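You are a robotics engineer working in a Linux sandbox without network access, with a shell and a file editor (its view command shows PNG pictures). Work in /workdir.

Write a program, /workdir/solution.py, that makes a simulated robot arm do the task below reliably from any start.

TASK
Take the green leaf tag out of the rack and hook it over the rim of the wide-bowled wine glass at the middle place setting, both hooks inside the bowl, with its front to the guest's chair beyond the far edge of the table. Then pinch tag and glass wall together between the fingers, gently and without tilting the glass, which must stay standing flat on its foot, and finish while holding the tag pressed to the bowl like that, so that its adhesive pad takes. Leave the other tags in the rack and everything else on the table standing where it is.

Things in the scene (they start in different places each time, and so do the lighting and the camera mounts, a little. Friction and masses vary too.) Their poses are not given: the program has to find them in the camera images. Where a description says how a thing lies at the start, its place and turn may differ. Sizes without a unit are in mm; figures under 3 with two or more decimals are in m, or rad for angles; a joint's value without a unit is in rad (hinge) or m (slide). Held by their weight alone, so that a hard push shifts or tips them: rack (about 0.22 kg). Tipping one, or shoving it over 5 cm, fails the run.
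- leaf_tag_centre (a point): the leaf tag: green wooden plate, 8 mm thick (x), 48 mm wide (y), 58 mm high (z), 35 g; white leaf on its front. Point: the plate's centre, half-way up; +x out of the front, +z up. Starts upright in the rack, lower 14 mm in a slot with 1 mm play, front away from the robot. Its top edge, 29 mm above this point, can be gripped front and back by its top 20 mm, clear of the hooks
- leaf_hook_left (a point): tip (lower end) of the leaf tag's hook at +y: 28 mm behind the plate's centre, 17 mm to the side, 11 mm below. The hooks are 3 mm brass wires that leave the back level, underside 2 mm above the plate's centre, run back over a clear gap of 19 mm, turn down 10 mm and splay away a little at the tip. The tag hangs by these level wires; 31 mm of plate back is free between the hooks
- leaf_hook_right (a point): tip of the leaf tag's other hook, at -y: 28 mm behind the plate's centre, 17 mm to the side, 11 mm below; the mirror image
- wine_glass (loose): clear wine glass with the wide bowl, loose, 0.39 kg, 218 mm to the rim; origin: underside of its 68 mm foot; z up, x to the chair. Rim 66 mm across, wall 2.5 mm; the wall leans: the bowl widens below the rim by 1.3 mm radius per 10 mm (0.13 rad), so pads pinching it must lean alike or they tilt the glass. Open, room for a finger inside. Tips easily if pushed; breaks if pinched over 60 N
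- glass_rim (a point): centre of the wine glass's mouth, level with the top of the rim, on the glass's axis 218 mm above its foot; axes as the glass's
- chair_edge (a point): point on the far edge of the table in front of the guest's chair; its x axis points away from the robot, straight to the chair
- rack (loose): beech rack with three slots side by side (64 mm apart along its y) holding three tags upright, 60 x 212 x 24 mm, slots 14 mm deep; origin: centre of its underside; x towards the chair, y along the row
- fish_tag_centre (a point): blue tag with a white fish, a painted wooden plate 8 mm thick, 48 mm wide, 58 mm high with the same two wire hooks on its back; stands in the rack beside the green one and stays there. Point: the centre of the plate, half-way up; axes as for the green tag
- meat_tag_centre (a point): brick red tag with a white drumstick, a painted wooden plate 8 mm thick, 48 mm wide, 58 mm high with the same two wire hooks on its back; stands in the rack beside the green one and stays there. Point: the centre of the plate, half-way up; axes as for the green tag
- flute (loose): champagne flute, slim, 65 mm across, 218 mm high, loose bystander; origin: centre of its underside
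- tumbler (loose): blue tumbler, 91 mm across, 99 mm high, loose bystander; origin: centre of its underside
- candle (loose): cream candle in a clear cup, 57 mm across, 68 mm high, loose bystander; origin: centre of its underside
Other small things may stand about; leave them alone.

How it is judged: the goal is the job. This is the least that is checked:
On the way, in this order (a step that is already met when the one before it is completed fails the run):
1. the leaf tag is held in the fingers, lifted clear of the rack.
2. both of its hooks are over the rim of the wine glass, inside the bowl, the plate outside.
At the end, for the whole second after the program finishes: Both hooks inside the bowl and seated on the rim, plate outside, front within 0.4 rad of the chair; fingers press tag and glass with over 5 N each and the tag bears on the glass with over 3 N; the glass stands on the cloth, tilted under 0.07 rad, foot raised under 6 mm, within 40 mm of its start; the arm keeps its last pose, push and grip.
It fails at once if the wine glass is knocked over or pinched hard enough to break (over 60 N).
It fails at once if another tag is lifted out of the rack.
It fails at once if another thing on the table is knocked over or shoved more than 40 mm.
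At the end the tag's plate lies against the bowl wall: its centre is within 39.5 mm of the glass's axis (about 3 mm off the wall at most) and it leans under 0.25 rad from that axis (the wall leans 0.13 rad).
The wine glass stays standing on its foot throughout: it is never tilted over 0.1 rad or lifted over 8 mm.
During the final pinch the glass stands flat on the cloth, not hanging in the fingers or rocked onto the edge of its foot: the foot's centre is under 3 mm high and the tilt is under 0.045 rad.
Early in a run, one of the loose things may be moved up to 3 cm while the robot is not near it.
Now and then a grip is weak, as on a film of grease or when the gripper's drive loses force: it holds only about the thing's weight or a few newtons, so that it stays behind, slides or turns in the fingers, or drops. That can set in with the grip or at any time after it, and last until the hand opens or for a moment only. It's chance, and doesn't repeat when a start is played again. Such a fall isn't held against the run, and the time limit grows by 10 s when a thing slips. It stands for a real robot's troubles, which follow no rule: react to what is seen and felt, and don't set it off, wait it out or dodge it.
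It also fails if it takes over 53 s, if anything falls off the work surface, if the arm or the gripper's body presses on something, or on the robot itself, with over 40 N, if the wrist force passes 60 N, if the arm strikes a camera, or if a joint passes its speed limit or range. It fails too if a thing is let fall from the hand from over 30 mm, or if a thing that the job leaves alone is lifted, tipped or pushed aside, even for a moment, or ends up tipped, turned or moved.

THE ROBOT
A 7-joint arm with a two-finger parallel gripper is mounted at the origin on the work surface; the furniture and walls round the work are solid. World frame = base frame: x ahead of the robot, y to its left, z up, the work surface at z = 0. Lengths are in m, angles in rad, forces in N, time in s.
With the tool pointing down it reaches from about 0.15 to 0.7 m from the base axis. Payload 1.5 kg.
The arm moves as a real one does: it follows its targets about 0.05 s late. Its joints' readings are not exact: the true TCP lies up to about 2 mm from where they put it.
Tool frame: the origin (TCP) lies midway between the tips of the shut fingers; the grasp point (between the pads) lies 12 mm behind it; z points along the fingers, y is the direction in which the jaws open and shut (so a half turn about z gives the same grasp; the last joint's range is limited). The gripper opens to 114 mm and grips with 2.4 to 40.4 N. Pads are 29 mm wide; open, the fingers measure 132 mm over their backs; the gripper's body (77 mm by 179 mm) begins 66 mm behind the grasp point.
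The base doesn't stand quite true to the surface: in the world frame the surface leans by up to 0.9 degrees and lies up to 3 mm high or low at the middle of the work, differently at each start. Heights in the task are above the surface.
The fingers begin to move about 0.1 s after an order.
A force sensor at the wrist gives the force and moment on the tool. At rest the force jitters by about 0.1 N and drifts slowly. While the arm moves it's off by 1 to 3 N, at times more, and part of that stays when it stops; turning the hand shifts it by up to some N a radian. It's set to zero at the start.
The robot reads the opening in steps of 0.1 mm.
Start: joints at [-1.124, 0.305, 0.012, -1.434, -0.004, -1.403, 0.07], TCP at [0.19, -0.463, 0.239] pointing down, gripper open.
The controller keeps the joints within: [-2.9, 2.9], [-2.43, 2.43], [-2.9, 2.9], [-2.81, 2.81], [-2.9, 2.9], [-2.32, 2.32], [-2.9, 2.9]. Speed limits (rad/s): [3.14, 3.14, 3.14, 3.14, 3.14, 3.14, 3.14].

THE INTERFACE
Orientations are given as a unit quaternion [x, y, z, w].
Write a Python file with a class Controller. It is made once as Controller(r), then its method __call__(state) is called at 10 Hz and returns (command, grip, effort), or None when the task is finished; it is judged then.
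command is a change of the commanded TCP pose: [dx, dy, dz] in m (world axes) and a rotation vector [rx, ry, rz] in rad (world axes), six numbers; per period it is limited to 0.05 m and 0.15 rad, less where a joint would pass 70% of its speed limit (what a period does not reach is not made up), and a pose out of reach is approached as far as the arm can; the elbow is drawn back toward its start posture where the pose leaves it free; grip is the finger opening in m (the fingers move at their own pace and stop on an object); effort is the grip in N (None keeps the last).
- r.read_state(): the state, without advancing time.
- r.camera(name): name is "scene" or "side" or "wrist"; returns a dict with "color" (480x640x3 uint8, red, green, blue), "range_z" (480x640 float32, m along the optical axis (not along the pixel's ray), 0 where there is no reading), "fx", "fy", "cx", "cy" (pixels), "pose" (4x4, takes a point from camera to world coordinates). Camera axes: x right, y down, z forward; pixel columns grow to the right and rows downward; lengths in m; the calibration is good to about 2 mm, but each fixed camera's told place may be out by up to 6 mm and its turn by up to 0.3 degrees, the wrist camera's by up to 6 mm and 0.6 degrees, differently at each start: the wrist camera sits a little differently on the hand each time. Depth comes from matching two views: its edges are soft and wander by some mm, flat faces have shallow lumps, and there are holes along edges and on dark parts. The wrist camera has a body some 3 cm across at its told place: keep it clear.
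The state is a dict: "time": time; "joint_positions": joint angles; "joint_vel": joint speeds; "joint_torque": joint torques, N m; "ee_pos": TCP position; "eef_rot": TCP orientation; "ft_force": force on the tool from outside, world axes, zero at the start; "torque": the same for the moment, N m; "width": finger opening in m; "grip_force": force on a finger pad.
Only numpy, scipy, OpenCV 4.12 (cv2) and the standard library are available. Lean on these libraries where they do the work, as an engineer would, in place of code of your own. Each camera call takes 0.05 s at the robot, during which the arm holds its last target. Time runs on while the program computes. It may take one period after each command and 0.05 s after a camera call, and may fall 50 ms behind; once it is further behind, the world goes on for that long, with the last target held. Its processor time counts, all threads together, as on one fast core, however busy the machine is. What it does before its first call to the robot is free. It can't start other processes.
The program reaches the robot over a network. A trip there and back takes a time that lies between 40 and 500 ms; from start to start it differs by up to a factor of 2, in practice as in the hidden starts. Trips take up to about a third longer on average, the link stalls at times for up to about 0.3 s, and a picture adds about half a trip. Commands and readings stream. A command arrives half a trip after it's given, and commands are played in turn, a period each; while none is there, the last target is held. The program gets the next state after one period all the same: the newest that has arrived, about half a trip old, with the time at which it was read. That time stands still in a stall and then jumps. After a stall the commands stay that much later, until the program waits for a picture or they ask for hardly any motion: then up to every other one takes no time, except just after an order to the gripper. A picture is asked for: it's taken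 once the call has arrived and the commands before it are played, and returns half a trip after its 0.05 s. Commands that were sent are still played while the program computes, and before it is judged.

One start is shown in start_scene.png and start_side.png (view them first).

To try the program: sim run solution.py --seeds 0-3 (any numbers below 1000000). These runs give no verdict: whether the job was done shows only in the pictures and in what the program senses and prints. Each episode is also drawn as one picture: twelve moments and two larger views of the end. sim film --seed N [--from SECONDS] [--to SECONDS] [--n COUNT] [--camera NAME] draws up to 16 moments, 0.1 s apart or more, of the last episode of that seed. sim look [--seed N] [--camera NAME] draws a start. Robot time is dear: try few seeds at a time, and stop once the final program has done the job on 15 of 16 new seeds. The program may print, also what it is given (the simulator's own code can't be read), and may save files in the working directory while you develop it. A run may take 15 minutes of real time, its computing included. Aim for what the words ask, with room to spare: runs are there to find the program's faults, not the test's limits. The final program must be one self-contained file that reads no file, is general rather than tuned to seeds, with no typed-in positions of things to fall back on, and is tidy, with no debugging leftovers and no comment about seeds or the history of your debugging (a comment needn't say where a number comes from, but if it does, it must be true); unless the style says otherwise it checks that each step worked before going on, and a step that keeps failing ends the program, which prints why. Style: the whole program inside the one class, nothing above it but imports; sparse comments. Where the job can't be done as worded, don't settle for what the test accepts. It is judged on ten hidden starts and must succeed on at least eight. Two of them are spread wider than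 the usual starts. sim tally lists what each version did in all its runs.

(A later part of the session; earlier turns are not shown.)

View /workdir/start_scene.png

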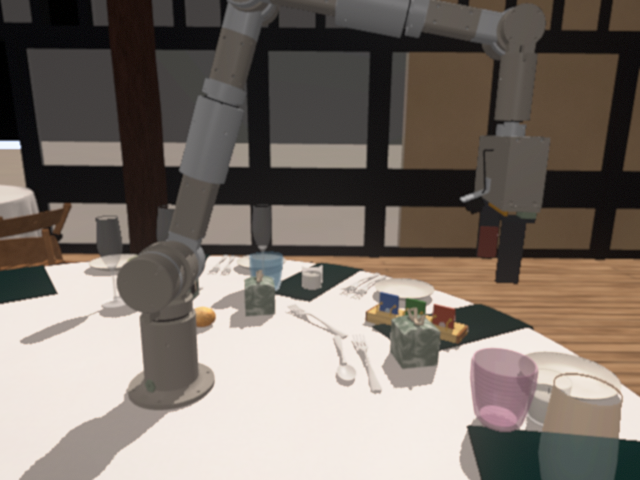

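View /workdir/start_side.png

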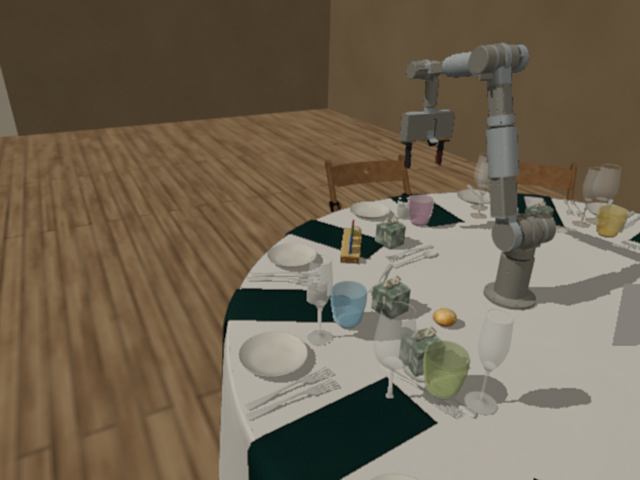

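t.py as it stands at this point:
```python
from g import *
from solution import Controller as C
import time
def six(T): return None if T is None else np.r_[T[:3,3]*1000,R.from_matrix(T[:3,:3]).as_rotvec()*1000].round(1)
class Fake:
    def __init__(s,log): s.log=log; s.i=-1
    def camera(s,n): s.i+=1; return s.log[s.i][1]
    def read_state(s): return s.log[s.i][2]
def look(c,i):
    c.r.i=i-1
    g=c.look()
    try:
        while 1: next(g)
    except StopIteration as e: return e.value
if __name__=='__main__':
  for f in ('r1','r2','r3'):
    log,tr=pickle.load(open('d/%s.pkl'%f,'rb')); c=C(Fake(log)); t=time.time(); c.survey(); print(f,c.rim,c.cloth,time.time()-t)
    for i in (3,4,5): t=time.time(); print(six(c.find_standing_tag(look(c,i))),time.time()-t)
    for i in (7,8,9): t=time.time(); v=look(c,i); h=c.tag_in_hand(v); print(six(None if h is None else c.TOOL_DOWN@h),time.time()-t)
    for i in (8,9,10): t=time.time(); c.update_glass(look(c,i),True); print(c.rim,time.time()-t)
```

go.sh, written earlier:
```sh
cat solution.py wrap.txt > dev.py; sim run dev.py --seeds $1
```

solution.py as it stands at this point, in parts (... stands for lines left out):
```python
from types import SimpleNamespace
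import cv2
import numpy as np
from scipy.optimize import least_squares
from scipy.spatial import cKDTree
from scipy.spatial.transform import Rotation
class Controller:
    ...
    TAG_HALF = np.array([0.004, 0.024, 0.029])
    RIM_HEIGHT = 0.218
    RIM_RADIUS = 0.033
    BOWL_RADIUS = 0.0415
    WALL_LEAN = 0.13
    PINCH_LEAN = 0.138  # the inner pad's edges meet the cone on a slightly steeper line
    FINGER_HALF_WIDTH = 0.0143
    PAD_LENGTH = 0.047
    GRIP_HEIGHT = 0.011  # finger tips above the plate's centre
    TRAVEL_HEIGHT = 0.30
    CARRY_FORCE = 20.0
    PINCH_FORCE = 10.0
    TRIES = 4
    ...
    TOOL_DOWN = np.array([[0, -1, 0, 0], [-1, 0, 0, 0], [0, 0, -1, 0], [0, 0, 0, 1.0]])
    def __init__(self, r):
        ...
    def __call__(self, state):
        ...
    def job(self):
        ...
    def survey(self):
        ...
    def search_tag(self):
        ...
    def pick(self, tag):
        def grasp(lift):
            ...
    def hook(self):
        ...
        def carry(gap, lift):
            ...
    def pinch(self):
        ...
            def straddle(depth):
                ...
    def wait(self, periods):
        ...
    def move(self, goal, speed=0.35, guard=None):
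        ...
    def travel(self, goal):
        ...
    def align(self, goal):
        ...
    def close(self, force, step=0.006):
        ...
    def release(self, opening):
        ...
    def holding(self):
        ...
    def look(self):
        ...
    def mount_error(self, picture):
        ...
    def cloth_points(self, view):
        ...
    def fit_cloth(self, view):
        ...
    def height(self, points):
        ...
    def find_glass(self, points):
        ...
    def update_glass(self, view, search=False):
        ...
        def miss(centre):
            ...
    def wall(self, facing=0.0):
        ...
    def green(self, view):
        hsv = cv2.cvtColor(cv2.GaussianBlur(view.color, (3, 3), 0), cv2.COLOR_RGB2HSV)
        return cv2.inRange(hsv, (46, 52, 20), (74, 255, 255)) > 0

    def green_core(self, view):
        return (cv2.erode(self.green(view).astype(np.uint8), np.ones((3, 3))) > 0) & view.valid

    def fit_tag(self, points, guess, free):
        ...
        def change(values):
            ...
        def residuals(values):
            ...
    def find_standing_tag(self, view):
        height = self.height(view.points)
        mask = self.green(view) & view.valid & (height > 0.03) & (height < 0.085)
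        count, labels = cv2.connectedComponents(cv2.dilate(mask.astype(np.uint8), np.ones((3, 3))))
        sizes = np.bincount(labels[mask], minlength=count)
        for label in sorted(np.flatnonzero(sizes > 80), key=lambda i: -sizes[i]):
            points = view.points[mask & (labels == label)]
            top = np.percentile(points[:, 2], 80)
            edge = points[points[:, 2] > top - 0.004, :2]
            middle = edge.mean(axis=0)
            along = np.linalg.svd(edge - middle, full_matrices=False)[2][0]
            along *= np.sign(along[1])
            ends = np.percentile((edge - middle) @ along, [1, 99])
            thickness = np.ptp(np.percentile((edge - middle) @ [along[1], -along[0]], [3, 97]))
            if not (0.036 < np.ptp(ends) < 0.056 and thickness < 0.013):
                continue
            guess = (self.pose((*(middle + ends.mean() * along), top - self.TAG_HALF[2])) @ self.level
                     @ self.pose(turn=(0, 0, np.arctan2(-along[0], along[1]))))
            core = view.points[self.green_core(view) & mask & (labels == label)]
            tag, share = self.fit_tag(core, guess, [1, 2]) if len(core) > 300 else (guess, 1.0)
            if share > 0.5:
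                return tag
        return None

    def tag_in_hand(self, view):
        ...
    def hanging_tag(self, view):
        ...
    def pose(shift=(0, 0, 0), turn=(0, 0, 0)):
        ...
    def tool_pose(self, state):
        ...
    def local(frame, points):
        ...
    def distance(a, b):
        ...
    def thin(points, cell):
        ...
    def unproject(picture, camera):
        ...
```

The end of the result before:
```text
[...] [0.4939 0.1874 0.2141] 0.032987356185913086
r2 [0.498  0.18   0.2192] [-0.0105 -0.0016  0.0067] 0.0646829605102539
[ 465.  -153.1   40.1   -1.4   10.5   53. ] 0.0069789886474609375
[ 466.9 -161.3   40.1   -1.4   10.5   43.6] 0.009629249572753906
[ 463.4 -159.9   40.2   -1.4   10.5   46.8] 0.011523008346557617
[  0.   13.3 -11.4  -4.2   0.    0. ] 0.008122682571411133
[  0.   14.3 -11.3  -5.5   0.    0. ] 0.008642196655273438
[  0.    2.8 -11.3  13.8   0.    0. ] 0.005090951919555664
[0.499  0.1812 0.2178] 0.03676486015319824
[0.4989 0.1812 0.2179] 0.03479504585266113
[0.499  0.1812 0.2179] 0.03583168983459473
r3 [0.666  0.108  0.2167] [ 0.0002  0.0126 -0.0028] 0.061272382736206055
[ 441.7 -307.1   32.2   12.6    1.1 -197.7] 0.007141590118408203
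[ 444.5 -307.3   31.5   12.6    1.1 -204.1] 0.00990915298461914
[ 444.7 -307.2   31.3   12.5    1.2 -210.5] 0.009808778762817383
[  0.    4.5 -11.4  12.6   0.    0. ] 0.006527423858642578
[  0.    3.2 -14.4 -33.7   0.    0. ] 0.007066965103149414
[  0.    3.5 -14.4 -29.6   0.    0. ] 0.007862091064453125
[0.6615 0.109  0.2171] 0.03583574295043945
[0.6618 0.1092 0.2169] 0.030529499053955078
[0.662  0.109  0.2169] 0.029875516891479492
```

```bash
cd /workdir; cat > t2.py <<'E'
from t import *
rows=[]
for f in ('r1','r2','r3'):
    log,tr=pickle.load(open('d/%s.pkl'%f,'rb')); c=C(Fake(log)); c.survey(); ims=[]
    for i in (3,7,8,9):
        v=look(c,i); m=c.green(v); im=np.clip(v.color[...,::-1]*1.6,0,255).astype(np.uint8); k=im.copy(); k[m]=(255,0,255)
        sl=np.s_[220:370,330:380] if i>3 else (np.s_[150:300,255:305] if f=='r2' else np.s_[0:150,265:315])
        ims+= [cv2.resize(x[sl],None,fx=3,fy=3,interpolation=cv2.INTER_NEAREST) for x in (im,k)]
        if i in(7,9):
            P=c.local(v.tool,v.points[c.green_core(v)]); ims.append(scat(P*[1,1,-1],np.zeros((len(P),3),np.uint8),(0,2),((-.03,.03),(-.055,.03)),5000))
    rows.append(hs(ims))
cv2.imwrite('a.png',vs(rows))
E
python3 t2.py
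```

View /workdir/a.png

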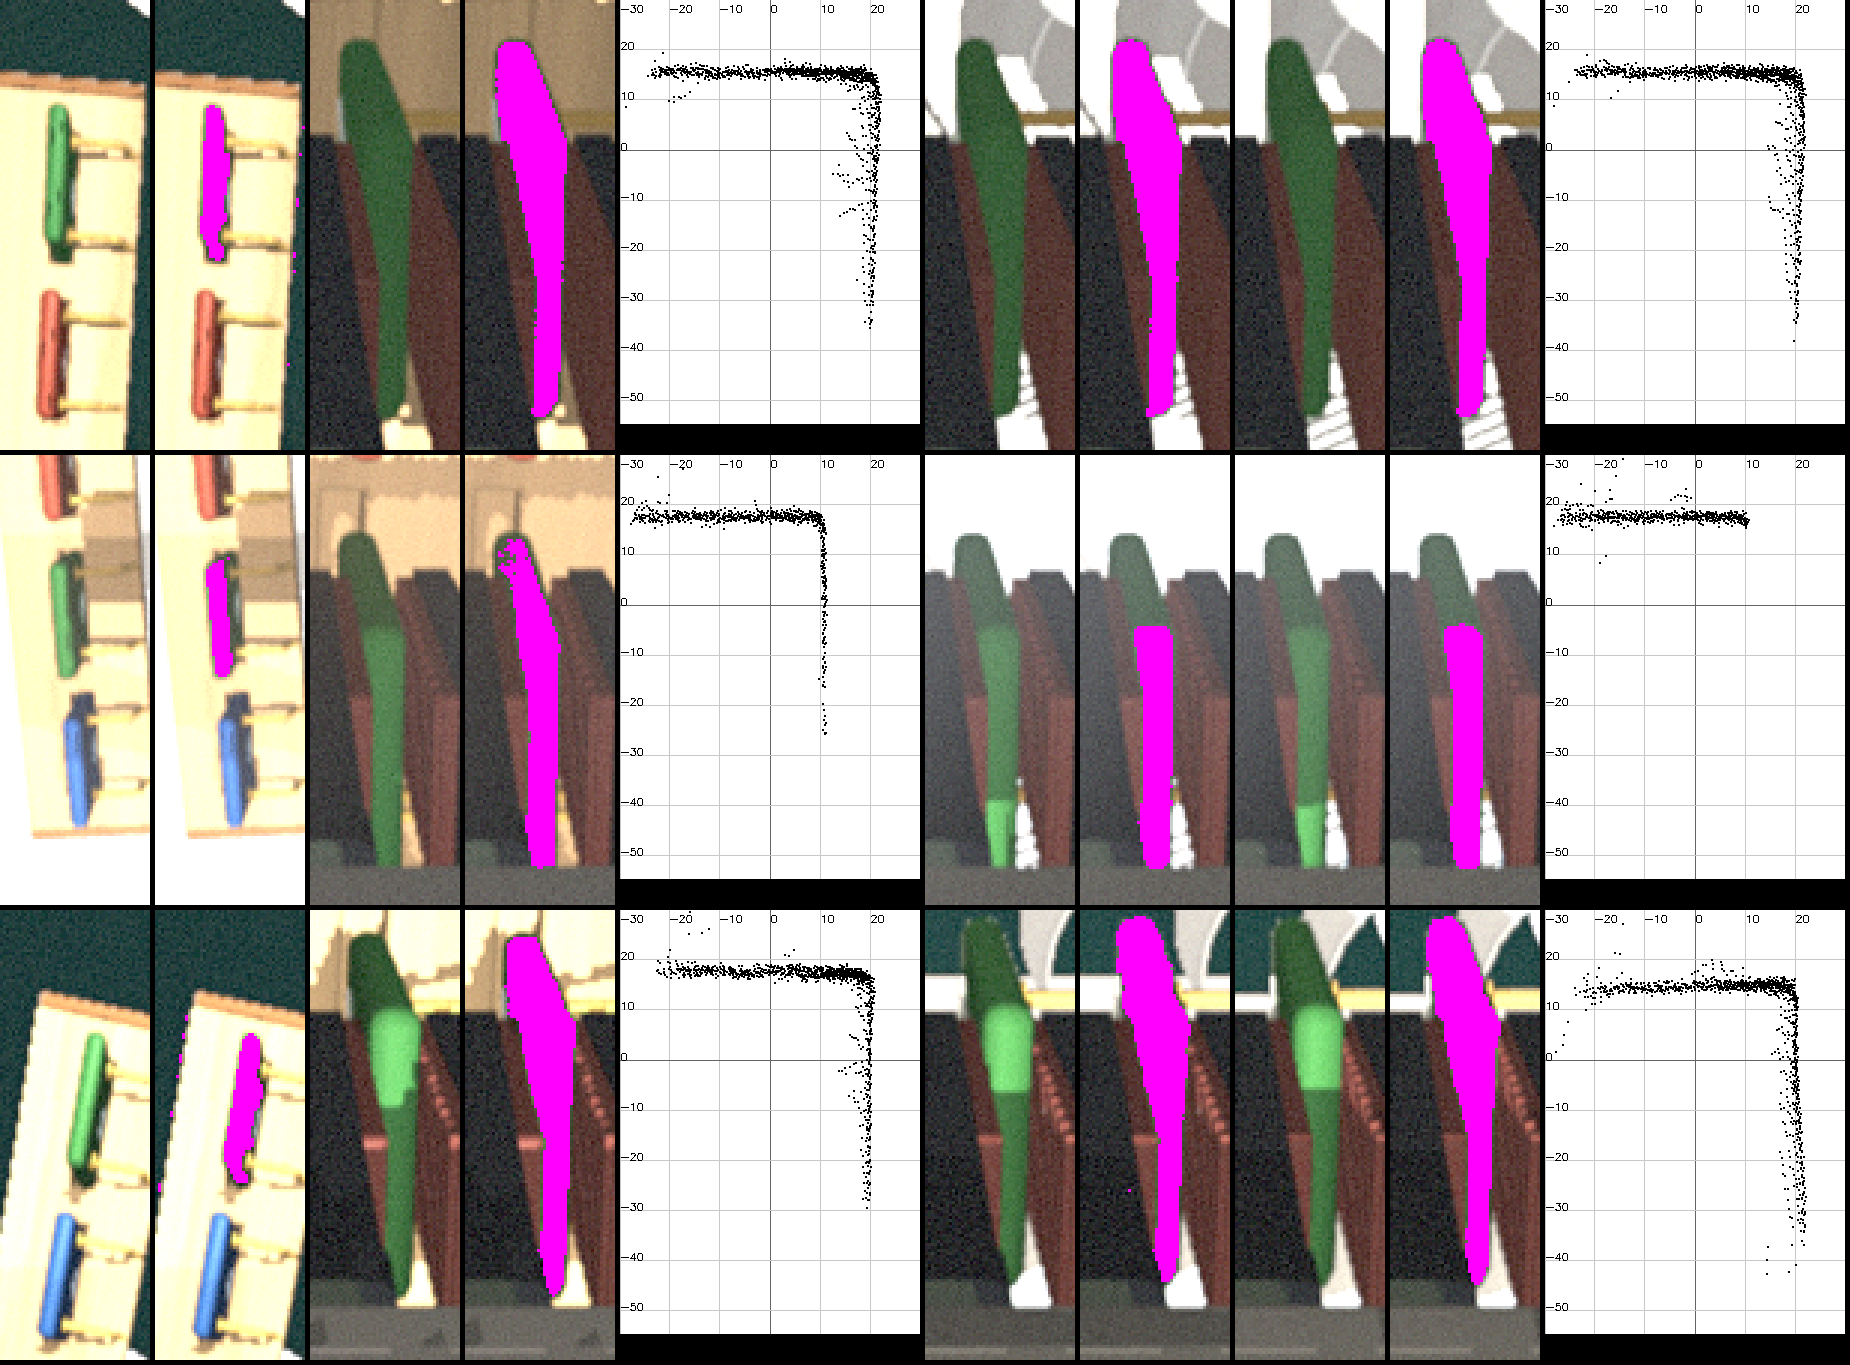

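```bash
cd /workdir; python3 - <<'E'
s=open('solution.py').read()
s=s.replace('''        hsv = cv2.cvtColor(cv2.GaussianBlur(view.color, (3, 3), 0), cv2.COLOR_RGB2HSV)
        return cv2.inRange(hsv, (46, 52, 20), (74, 255, 255)) > 0
''','''        red, green, blue = cv2.split(cv2.GaussianBlur(view.color, (3, 3), 0).astype(np.float32))
        excess = green - np.maximum(red, blue)
        return (excess > 4 + 0.06 * green) & (excess > 0.9 * abs(red - blue))
''')
s=s.replace("cv2.erode(self.green(view).astype(np.uint8), np.ones((3, 3)))","cv2.erode(self.green(view).astype(np.uint8), np.ones((5, 5)))")
s=s.replace("if len(core) > 300 else","if len(core) > 250 else")
open('solution.py','w').write(s)
E
python3 t.py; bash go.sh 4-6
```

```text
r1 [0.494  0.188  0.2171] [ 0.0175  0.0001 -0.0096] 0.07182049751281738
[ 450.3 -316.6   31.6    0.9  -17.5  -91.3] 0.009099006652832031
[ 451.7 -317.5   31.6    0.8  -17.5  -79.7] 0.011043071746826172
[ 451.5 -317.6   31.5    0.8  -17.5  -76.5] 0.010824441909790039
[  0.    3.4 -13.3  11.5   0.    0. ] 0.007267951965332031
[  0.    3.5 -13.3  11.4   0.    0. ] 0.0076982975006103516
[  0.    3.4 -13.4  13.3   0.    0. ] 0.007696628570556641
[0.4936 0.1872 0.2141] 0.03518533706665039
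[0.4938 0.1874 0.2141] 0.03261137008666992
[0.4939 0.1874 0.2141] 0.032560110092163086
r2 [0.498  0.18   0.2192] [-0.0105 -0.0016  0.0067] 0.06318926811218262
[ 465.  -153.1   40.1   -1.4   10.5   53. ] 0.00988316535949707
[ 466.9 -161.1   40.3   -1.4   10.5   43.6] 0.009784936904907227
[ 463.4 -161.2   40.2   -1.4   10.5   46.2] 0.0146942138671875
[  0.   13.3 -11.2  -3.8   0.    0. ] 0.00989389419555664
[  0.   13.4 -11.2   2.8   0.    0. ] 0.009052038192749023
[  0.   13.4 -11.2   2.5   0.    0. ] 0.011257410049438477
[0.499  0.1812 0.2178] 0.034943342208862305
[0.4989 0.1812 0.2179] 0.03500556945800781
[0.499  0.1812 0.2179] 0.03415513038635254
r3 [0.666  0.108  0.2167] [ 0.0002  0.0126 -0.0028] 0.059067726135253906
[ 441.7 -307.1   32.1   12.6    1.1 -197.7] 0.010101318359375
[ 444.5 -307.3   31.6   12.6    1.1 -204.1] 0.011960744857788086
[ 444.7 -307.3   31.3   12.5    1.2 -210.5] 0.011415719985961914
[  0.    4.4 -11.3  17.1   0.    0. ] 0.006429910659790039
[  0.    3.2 -14.4 -35.9   0.    0. ] 0.006209611892700195
[  0.    3.5 -14.4 -31.1   0.    0. ] 0.006778717041015625
[0.6615 0.109  0.2171] 0.03152108192443848
[0.6618 0.1092 0.2169] 0.03015875816345215
[0.662  0.109  0.2169] 0.02968001365661621
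seed 4: ran (24.48 s, 0.08 s of it while the program computed)
  peaks (forces smoothed over 0.04 s; joint_speed as a share of its limit): {'wrist_N': 1.55, 'joint_speed': 0.36}
  printed:
    3.7 #3 stand [ 466.  -153.9   40.7   -1.5   10.5   19.7]
    5.6 #4 stand [ 466.2 -152.1   40.6   -1.4   10.5   47.5]
    9.3 #6 held [  0.   -1.4 -11.1  12.2   0.    0. ] 0.007956 20.0
    12.9 #7 held [  0.   -1.3 -11.1   5.9   0.    0. ] 0.007956 20.0
    12.9 #7 rim [499.2 181.2 218. ] tool/wall [ 7.4 -1.9 81.2 -0.3  0.2 -1. ] F [-0.1 -0.  -0.3]
    14.4 #8 held [  0.   -1.6 -11.1   4.9   0.    0. ] 0.007956 20.0
    14.4 #8 rim [499.3 181.1 218. ] tool/wall [ 7.3  1.7 47.6 -6.3  1.3  0.9] F [ 0.   0.3 -0.2]
    15.9 #9 held [  0.   -1.6 -11.   10.3   0.    0. ] 0.007956 20.0
    15.9 #9 rim [499.4 181.2 218. ] tool/wall [ 6.9  1.8 16.2 -4.8 -0.1  0.6] F [-0.1  0.1  0.1]
    16.6 #10 held [  0.   -1.6 -11.1   5.8   0.    0. ] 0.007956 20.0
    16.6 #10 rim [499.4 181.2 218. ] tool/wall [  5.5   1.8  10.9 -10.5  -1.3   1.5] F [0.2 0.1 0.3]
    17.7 #11 rim [499.3 181.1 218. ] tool/wall [  4.8   1.8  10.2 -10.6   0.4   0.2] F [0.2 0.3 0.1]
    17.7 #11 hang [ 10.9   0.6  -3.5  -1.   15.2 -29.9] 0.023969999999999998
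    20.2 #13 rim [499.4 181.3 218. ] tool/wall [  0.9   0.4 -19.7   2.1  -0.3  13.5] F [0.1 0.3 0.4]
    23.0 #15 rim [499.5 182.7 218. ] tool/wall [  0.9  -0.9 -19.9   2.   -0.1  13.5] F [-0.5 -0.3 -1.3]
    23.0 #15 hang [ 3.  -0.9 -0.6 11.6 12.7 80.2] 0.01275
    Done: holding the tag pressed to the bowl.
    23.0 #15 end 0.01275 9.355954440543428 [-0.45 -0.28 -1.33] [ 0.41  0.39  0.01 -1.44 -0.06 -1.2   1.99]
    d/e5_1449.pkl
seed 5: ran (25.57 s, 0.1 s of it while the program computed)
  peaks (forces smoothed over 0.04 s; joint_speed as a share of its limit): {'wrist_N': 1.46, 'joint_speed': 0.37}
  printed:
    3.6 #3 stand [ 442.2 -307.8   32.3   12.5    1.2 -210.9]
    5.6 #4 stand [ 444.4 -307.1   31.6   12.6    1.1 -204.6]
    9.4 #6 held [  0.    0.4 -10.7  -4.2   0.    0. ] 0.007956 20.0
    13.6 #7 held [  0.   -0.7 -14.5 -20.7   0.    0. ] 0.007956 20.0
    13.6 #7 rim [661.7 109.3 217. ] tool/wall [12.1 -2.4 79.1 -0.3  0.1 -1.9] F [ 0.2  0.  -0.5]
    14.9 #8 held [  0.   -0.6 -14.5 -25.8   0.    0. ] 0.007956 20.0
    14.9 #8 rim [661.6 109.3 217. ] tool/wall [ 7.8 -0.8 51.4 20.1  0.5 -1.5] F [ 0.1 -0.2 -0.3]
    16.4 #9 held [  0.   -0.8 -14.6 -32.8   0.    0. ] 0.007956 20.0
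    16.4 #9 rim [661.9 109.4 217. ] tool/wall [ 6.5  1.  19.6 26.1 -0.2  1.4] F [ 0.3 -0.2 -0.5]
    17.1 #10 held [  0.   -0.9 -14.6 -29.1   0.    0. ] 0.007956 20.0
    17.1 #10 rim [661.9 109.5 217. ] tool/wall [ 4.9  1.2 12.  32.7  2.5  1.4] F [ 0.  -0.3 -0.2]
    17.8 #11 held [  0.   -0.8 -14.5 -26.7   0.    0. ] 0.007956 20.0
    17.8 #11 rim [661.9 109.4 217. ] tool/wall [ 4.7 -0.4 14.7 28.3 -0.2 -0.9] F [ 0.2 -0.  -0.8]
    18.8 #12 rim [661.7 109.4 217. ] tool/wall [ 5.4  0.4 15.9 29.4 -2.6  0.8] F [ 0.1 -0.2  0.1]
    18.8 #12 hang [  8.6   0.7  -5.7  -0.1 103.6 -30.9] 0.023969999999999998
    21.4 #14 rim [662.1 109.4 217. ] tool/wall [  0.6   0.6 -20.    2.7   0.1  16.6] F [ 0.4 -0.2  0.3]
    24.1 #16 rim [662.3 111.3 217. ] tool/wall [  0.8  -1.3 -20.1   2.4   0.   16.7] F [-0.5 -0.8  0. ]
    24.1 #16 hang [  3.2  -0.2  -3.   22.8 -18.9 108.9] 0.013056
    Done: holding the tag pressed to the bowl.
    24.1 #16 end 0.013056 9.474758142827113 [-0.48 -0.77  0.04] [ 0.16  0.71  0.11 -0.91 -0.09 -1.39  1.81]
    d/e4_1451.pkl
seed 6: ran (26.37 s, 0.09 s of it while the program computed)
  peaks (forces smoothed over 0.04 s; joint_speed as a share of its limit): {'wrist_N': 1.28, 'joint_speed': 0.37}
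  printed:
    3.7 #3 stand [ 438.8 -354.2   38.6    1.2    7.8 -229.2]
    5.7 #4 stand [ 438.9 -355.5   39.1    1.2    7.8 -218.3]
    9.4 #6 held [  0.    0.2 -11.1   2.4   0.    0. ] 0.007956 20.0
    14.0 #7 held [  0.    0.3 -10.9   1.4   0.    0. ] 0.007956 20.0
    14.0 #7 rim [397.1 217.3 219.9] tool/wall [ 9.7  2.2 83.4 -0.8 -0.5 -0.8] F [-0.2 -0.3 -0.5]
    15.6 #8 held [  0.    0.2 -10.9  -0.7   0.    0. ] 0.007956 20.0
    15.6 #8 rim [396.9 217.2 219.9] tool/wall [ 7.  -0.6 46.7 -3.1  2.6  1. ] F [-0.2  0.  -0.4]
    17.1 #9 held [  0.   -0.  -10.9  -2.6   0.    0. ] 0.007956 20.0
    17.1 #9 rim [396.8 217.3 219.9] tool/wall [ 7.  -0.2 15.9  0.8 -0.2  0.2] F [-0.1 -0.2 -0.3]
    17.8 #10 held [  0.    0.2 -10.9   4.9   0.    0. ] 0.007956 20.0
    17.8 #10 rim [396.9 217.2 219.9] tool/wall [ 5.7  0.6 11.2  3.8 -1.8 -0.1] F [-0.2 -0.1 -0.4]
    18.9 #11 rim [396.7 217.3 219.9] tool/wall [ 5.5  0.3 10.7  3.2 -0.8 -0. ] F [-0.1 -0.2  0. ]
    18.9 #11 hang [  9.4   0.4  -3.8   3.9  83.6 -39.3] 0.023969999999999998
    21.4 #13 rim [396.9 217.3 219.9] tool/wall [  0.6   0.2 -19.9   1.6  -0.    9.6] F [-0.1 -0.1  0.4]
    24.9 #16 rim [397.7 219.2 219.9] tool/wall [  0.7  -1.2 -19.4   2.   -1.1   9.7] F [-0.5 -0.9  0.7]
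    24.9 #16 hang [ 3.1 -2.1 -1.1 -0.4  4.4 99.1] 0.01377
    Done: holding the tag pressed to the bowl.
    24.9 #16 end 0.01377 9.312763551572516 [-0.53 -0.92  0.69] [ 0.61  0.22 -0.04 -1.67 -0.06 -1.14  2.16]
    d/e6_1450.pkl
seed 4 drawn, picture: /workdir/pics/film_7_4.png
seed 5 drawn, picture: /workdir/pics/film_7_5.png
seed 6 drawn, picture: /workdir/pics/film_7_6.png
3 run
```

View /workdir/pics/film_7_5.png

```bash
cd /workdir; cat > t2.py <<'E'
from t import *
import glob
rows=[]
for f,idx in (('e5',(10,11,13,14,15)),('e4',(11,12,14,15,16)),('e6',(10,11,13,15,16))):
    log,tr=pickle.load(open(glob.glob('d/%s_*'%f)[0],'rb')); ims=[]
    for i in idx:
        im=np.clip(log[i][1]['color'][...,::-1]*1.2,0,255).astype(np.uint8)
        ims.append(cv2.resize(im[190:390,290:480],None,fx=2,fy=2,interpolation=cv2.INTER_CUBIC))
    rows.append(hs(ims))
    if f=='e6':
      for st,T,w in tr[-50:]: print('%.2f'%st['time'],((st['ee_pos']-T[:3,3])*1000).round(1),(st['ee_pos']*1000).round(1),st['ft_force'].round(2),st['torque'].round(3),round(w,4),round(st['width'],4),round(st['grip_force'],1))
cv2.imwrite('a.png',vs(rows))
E
python3 t2.py
```

View /workdir/a.png

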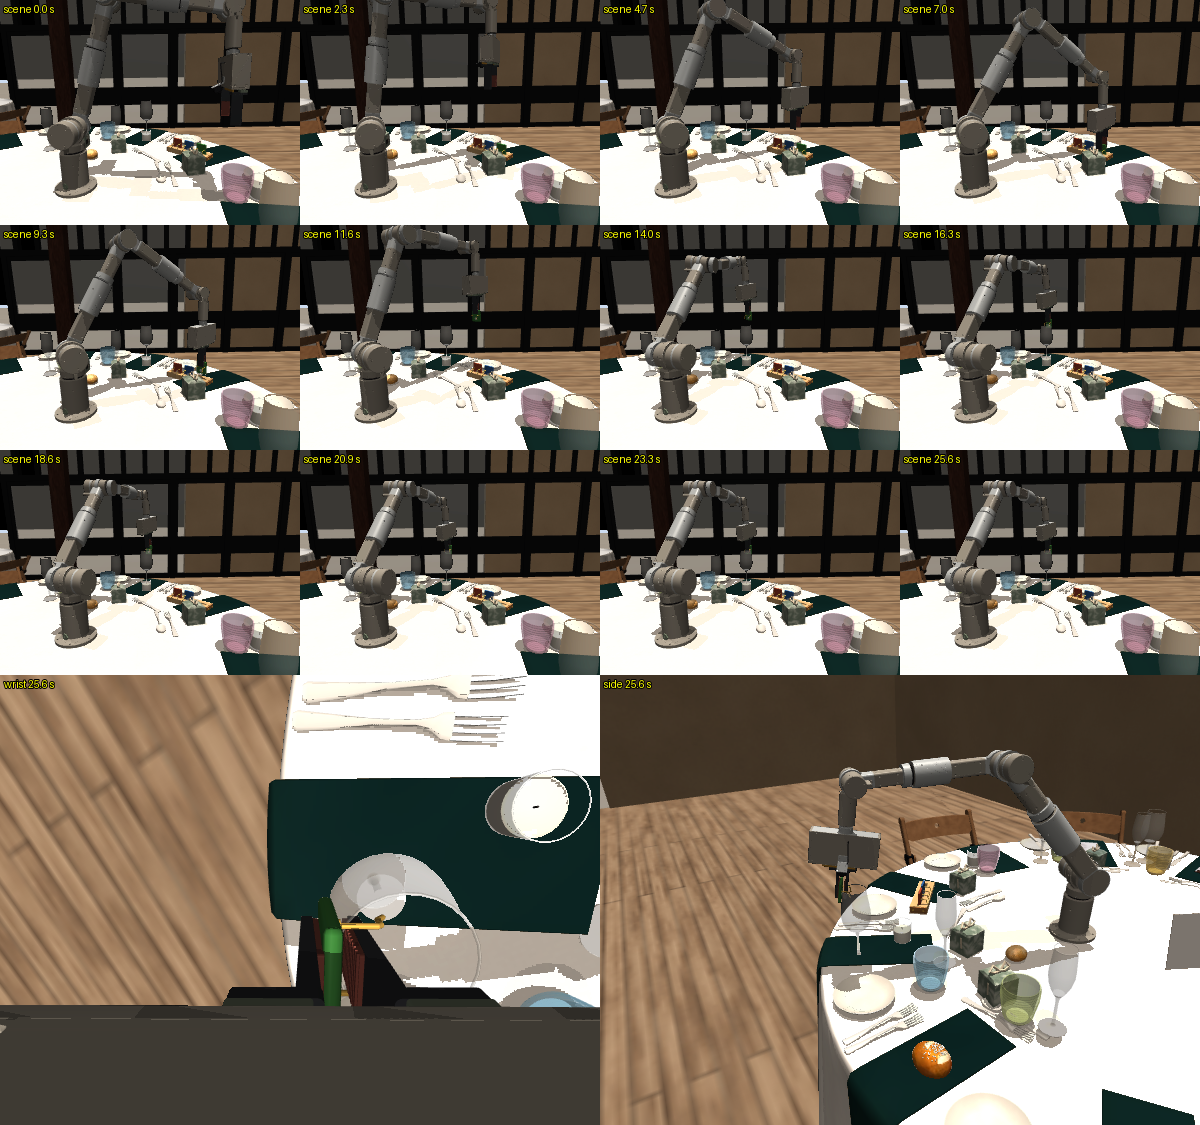

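```text
19.11 [4.4 0.8 2.6] [433.9 218.4 231.3] [ 0.11 -0.61  0.76] [-0.018  0.077  0.004] 0.024 0.024 0.1
19.21 [2.5 1.3 0.6] [432.  218.9 229.3] [-0.43  0.18  0.15] [-0.006  0.046 -0.013] 0.024 0.024 0.2
19.31 [ 0.8  1.5 -0.4] [430.3 219.1 228.3] [0.19 0.22 0.27] [ 0.013  0.067 -0.006] 0.024 0.024 0.1
19.41 [ 0.5  1.  -0.3] [430.  218.5 228.4] [ 0.08 -0.02  0.45] [0.    0.096 0.008] 0.024 0.024 0.0
19.51 [-0.1  0.4  0.3] [429.8 218.1 228.6] [-0.13 -0.02  0.18] [0.007 0.1   0.004] 0.024 0.024 0.0
19.78 [-0.4 -0.1  2.2] [429.6 217.7 229.1] [ 0.16 -0.08  0.2 ] [0.001 0.105 0.003] 0.024 0.024 0.0
19.88 [-0.7 -0.1  4.4] [429.7 217.7 228.9] [ 0.01 -0.08  0.44] [0.004 0.096 0.012] 0.024 0.024 0.1
19.98 [-0.9 -0.1  6.8] [429.8 217.7 228.3] [-0.1   0.18  0.54] [0.012 0.108 0.007] 0.024 0.024 0.1
20.08 [-1.2 -0.1  9.1] [429.9 217.7 227.2] [-0.03  0.29  0.45] [ 0.012  0.092 -0.011] 0.024 0.024 0.1
20.18 [-1.3 -0.1 10.5] [430.3 217.6 224.8] [0.05 0.11 0.97] [ 0.02   0.099 -0.003] 0.024 0.024 0.0
20.28 [-1.3 -0.  10.3] [430.7 217.7 221. ] [-0.24 -0.49  0.42] [0.006 0.112 0.001] 0.024 0.024 0.1
20.38 [-1.3 -0.   9.6] [431.2 217.7 216.7] [0.18 0.3  0.25] [0.01  0.101 0.001] 0.024 0.024 0.1
20.48 [-1.2 -0.   8.3] [431.6 217.7 212.5] [-0.09  0.18  0.57] [-0.005  0.077 -0.006] 0.024 0.024 0.1
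20.58 [-1.  -0.   6.8] [432.  217.7 208.6] [ 0.3  -0.05  1.02] [-0.021  0.073 -0.011] 0.024 0.024 0.1
20.68 [-0.9 -0.   4.9] [432.4 217.7 205.3] [-0.5   0.08  0.23] [-0.012  0.087 -0.01 ] 0.024 0.024 0.1
20.78 [-0.6 -0.   2.8] [432.6 217.7 202.8] [-0.22 -0.09  0.77] [-0.001  0.086  0.013] 0.024 0.024 0.1
20.88 [-0.5 -0.   1.1] [432.8 217.7 201. ] [ 0.02 -0.13  0.59] [-0.008  0.081  0.003] 0.024 0.024 0.1
20.98 [-0.4 -0.   0.3] [432.9 217.7 200.3] [-0.16  0.06  0.38] [-0.016  0.086  0.008] 0.024 0.024 0.1
21.08 [-0.4 -0.   0.2] [432.9 217.6 200.2] [-0.03 -0.06  0.33] [0.013 0.087 0.001] 0.024 0.024 0.1
21.18 [-0.4 -0.1  0.2] [432.8 217.6 200.1] [-0.13 -0.11  0.3 ] [-0.012  0.078  0.   ] 0.024 0.024 0.1
21.28 [-0.7 -0.1  0.1] [432.8 217.6 200.1] [-0.02  0.01  0.37] [0.003 0.06  0.014] 0.024 0.024 0.1
21.55 [-0.8 -0.2 -0. ] [432.7 217.5 199.9] [-0.   -0.09  0.44] [-0.019  0.082  0.006] 0.024 0.024 0.1
21.65 [-0.8 -0.3 -0.3] [432.7 217.4 199.6] [-0.07 -0.04  0.38] [ 0.005  0.105 -0.01 ] 0.024 0.024 0.1
21.75 [-0.8 -0.3 -0.5] [432.6 217.3 199.4] [ 0.02 -0.11  0.66] [-0.005  0.076  0.011] 0.024 0.024 0.1
21.85 [-0.9 -0.4 -0.6] [432.6 217.3 199.4] [0.12 0.02 0.51] [ 0.003  0.071 -0.001] 0.024 0.024 0.1
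21.95 [-0.9 -0.4 -0.6] [432.5 217.3 199.3] [0.14 0.13 0.41] [0.006 0.085 0.01 ] 0.024 0.024 0.1
22.23 [-0.6 -0.2 -0.3] [432.8 217.5 199.7] [-0.16 -0.01  0.28] [-0.007  0.106 -0.001] 0.024 0.024 0.0
22.32 [-0.1  0.1  0.3] [433.3 217.8 200.2] [-0.81  0.18  0.2 ] [ 0.013  0.124 -0.004] 0.024 0.024 0.0
22.43 [0.1 0.3 0.6] [433.6 218.  200.6] [-0.28 -0.1   0.16] [-0.019  0.117 -0.003] 0.024 0.024 0.0
22.52 [0.2 0.3 0.6] [433.7 218.  200.5] [-0.3  -0.02  0.17] [-0.006  0.106 -0.004] 0.024 0.024 0.0
22.62 [-0.1  0.1  0.2] [433.7 218.  200.5] [-0.3  -0.04  0.08] [-0.012  0.108 -0.   ] 0.022 0.024 0.0
22.89 [-0.1  0.1  0.2] [433.7 218.  200.5] [-0.29 -0.03  0.06] [-0.021  0.127 -0.009] 0.02 0.024 0.0
22.99 [-0.1  0.1  0.3] [433.7 218.  200.6] [-0.26  0.17  0.21] [-0.009  0.083  0.005] 0.018 0.0236 0.1
23.09 [0.1 0.1 0.5] [433.9 218.  200.8] [-0.   -0.21  0.25] [-0.016  0.071  0.011] 0.016 0.0217 0.1
23.19 [0.  0.2 0.5] [433.8 218.1 200.8] [ 0.05 -0.23  0.2 ] [-0.024  0.098  0.012] 0.014 0.0198 0.1
23.29 [-0.2  0.2  0.3] [433.6 218.1 200.6] [-0.37 -0.1   0.26] [-0.004  0.186  0.003] 0.012 0.0177 0.3
23.39 [-0.5  0.3  0.2] [433.3 218.2 200.5] [-0.91 -0.1   0.73] [-0.01   0.231  0.031] 0.01 0.0158 0.7
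23.49 [-0.2 -0.2  0.3] [433.6 217.7 200.5] [ 0.07 -0.09  0.57] [-0.075  0.295  0.017] 0.008 0.0139 9.2
23.59 [-0.4 -0.1  0.2] [433.4 217.7 200.5] [-0.45 -0.25  1.16] [-0.096  0.293  0.013] 0.006 0.0137 9.3
23.69 [-0.3 -0.1  0.2] [433.5 217.7 200.5] [-0.47 -0.45  1.  ] [-0.111  0.299  0.019] 0.004 0.0137 9.3
23.79 [-0.3 -0.1  0.2] [433.5 217.7 200.5] [-0.37 -0.38  1.  ] [-0.088  0.29  -0.007] 0.0 0.0137 9.3
23.89 [-0.3 -0.1  0.2] [433.5 217.8 200.5] [-0.38 -0.47  0.9 ] [-0.131  0.301 -0.005] 0.0 0.0137 9.3
23.99 [-0.3 -0.1  0.2] [433.5 217.8 200.5] [-0.54 -0.57  0.88] [-0.12   0.321 -0.009] 0.0 0.0138 9.3
24.09 [-0.3 -0.1  0.2] [433.5 217.8 200.5] [-0.5  -0.78  0.9 ] [-0.155  0.325  0.024] 0.0 0.0138 9.3
24.19 [-0.2 -0.1  0.2] [433.6 217.8 200.5] [-0.54 -0.64  1.03] [-0.155  0.352  0.004] 0.0 0.0138 9.3
24.29 [-0.2 -0.   0.2] [433.6 217.8 200.5] [-0.51 -0.73  0.94] [-0.164  0.339  0.006] 0.0 0.0138 9.3
24.39 [-0.2 -0.   0.2] [433.6 217.9 200.5] [-0.51 -0.78  0.97] [-0.172  0.349  0.014] 0.0 0.0138 9.3
24.49 [-0.2  0.   0.2] [433.6 217.9 200.5] [-0.56 -0.83  0.87] [-0.159  0.346  0.03 ] 0.0 0.0138 9.3
24.59 [-0.2  0.   0.2] [433.6 217.9 200.5] [-0.5  -0.9   0.83] [-0.177  0.333  0.003] 0.0 0.0138 9.3
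24.69 [-0.3  0.   0.1] [433.6 217.9 200.5] [-0.62 -0.85  0.82] [-0.156  0.351  0.026] 0.0 0.0138 9.3
```

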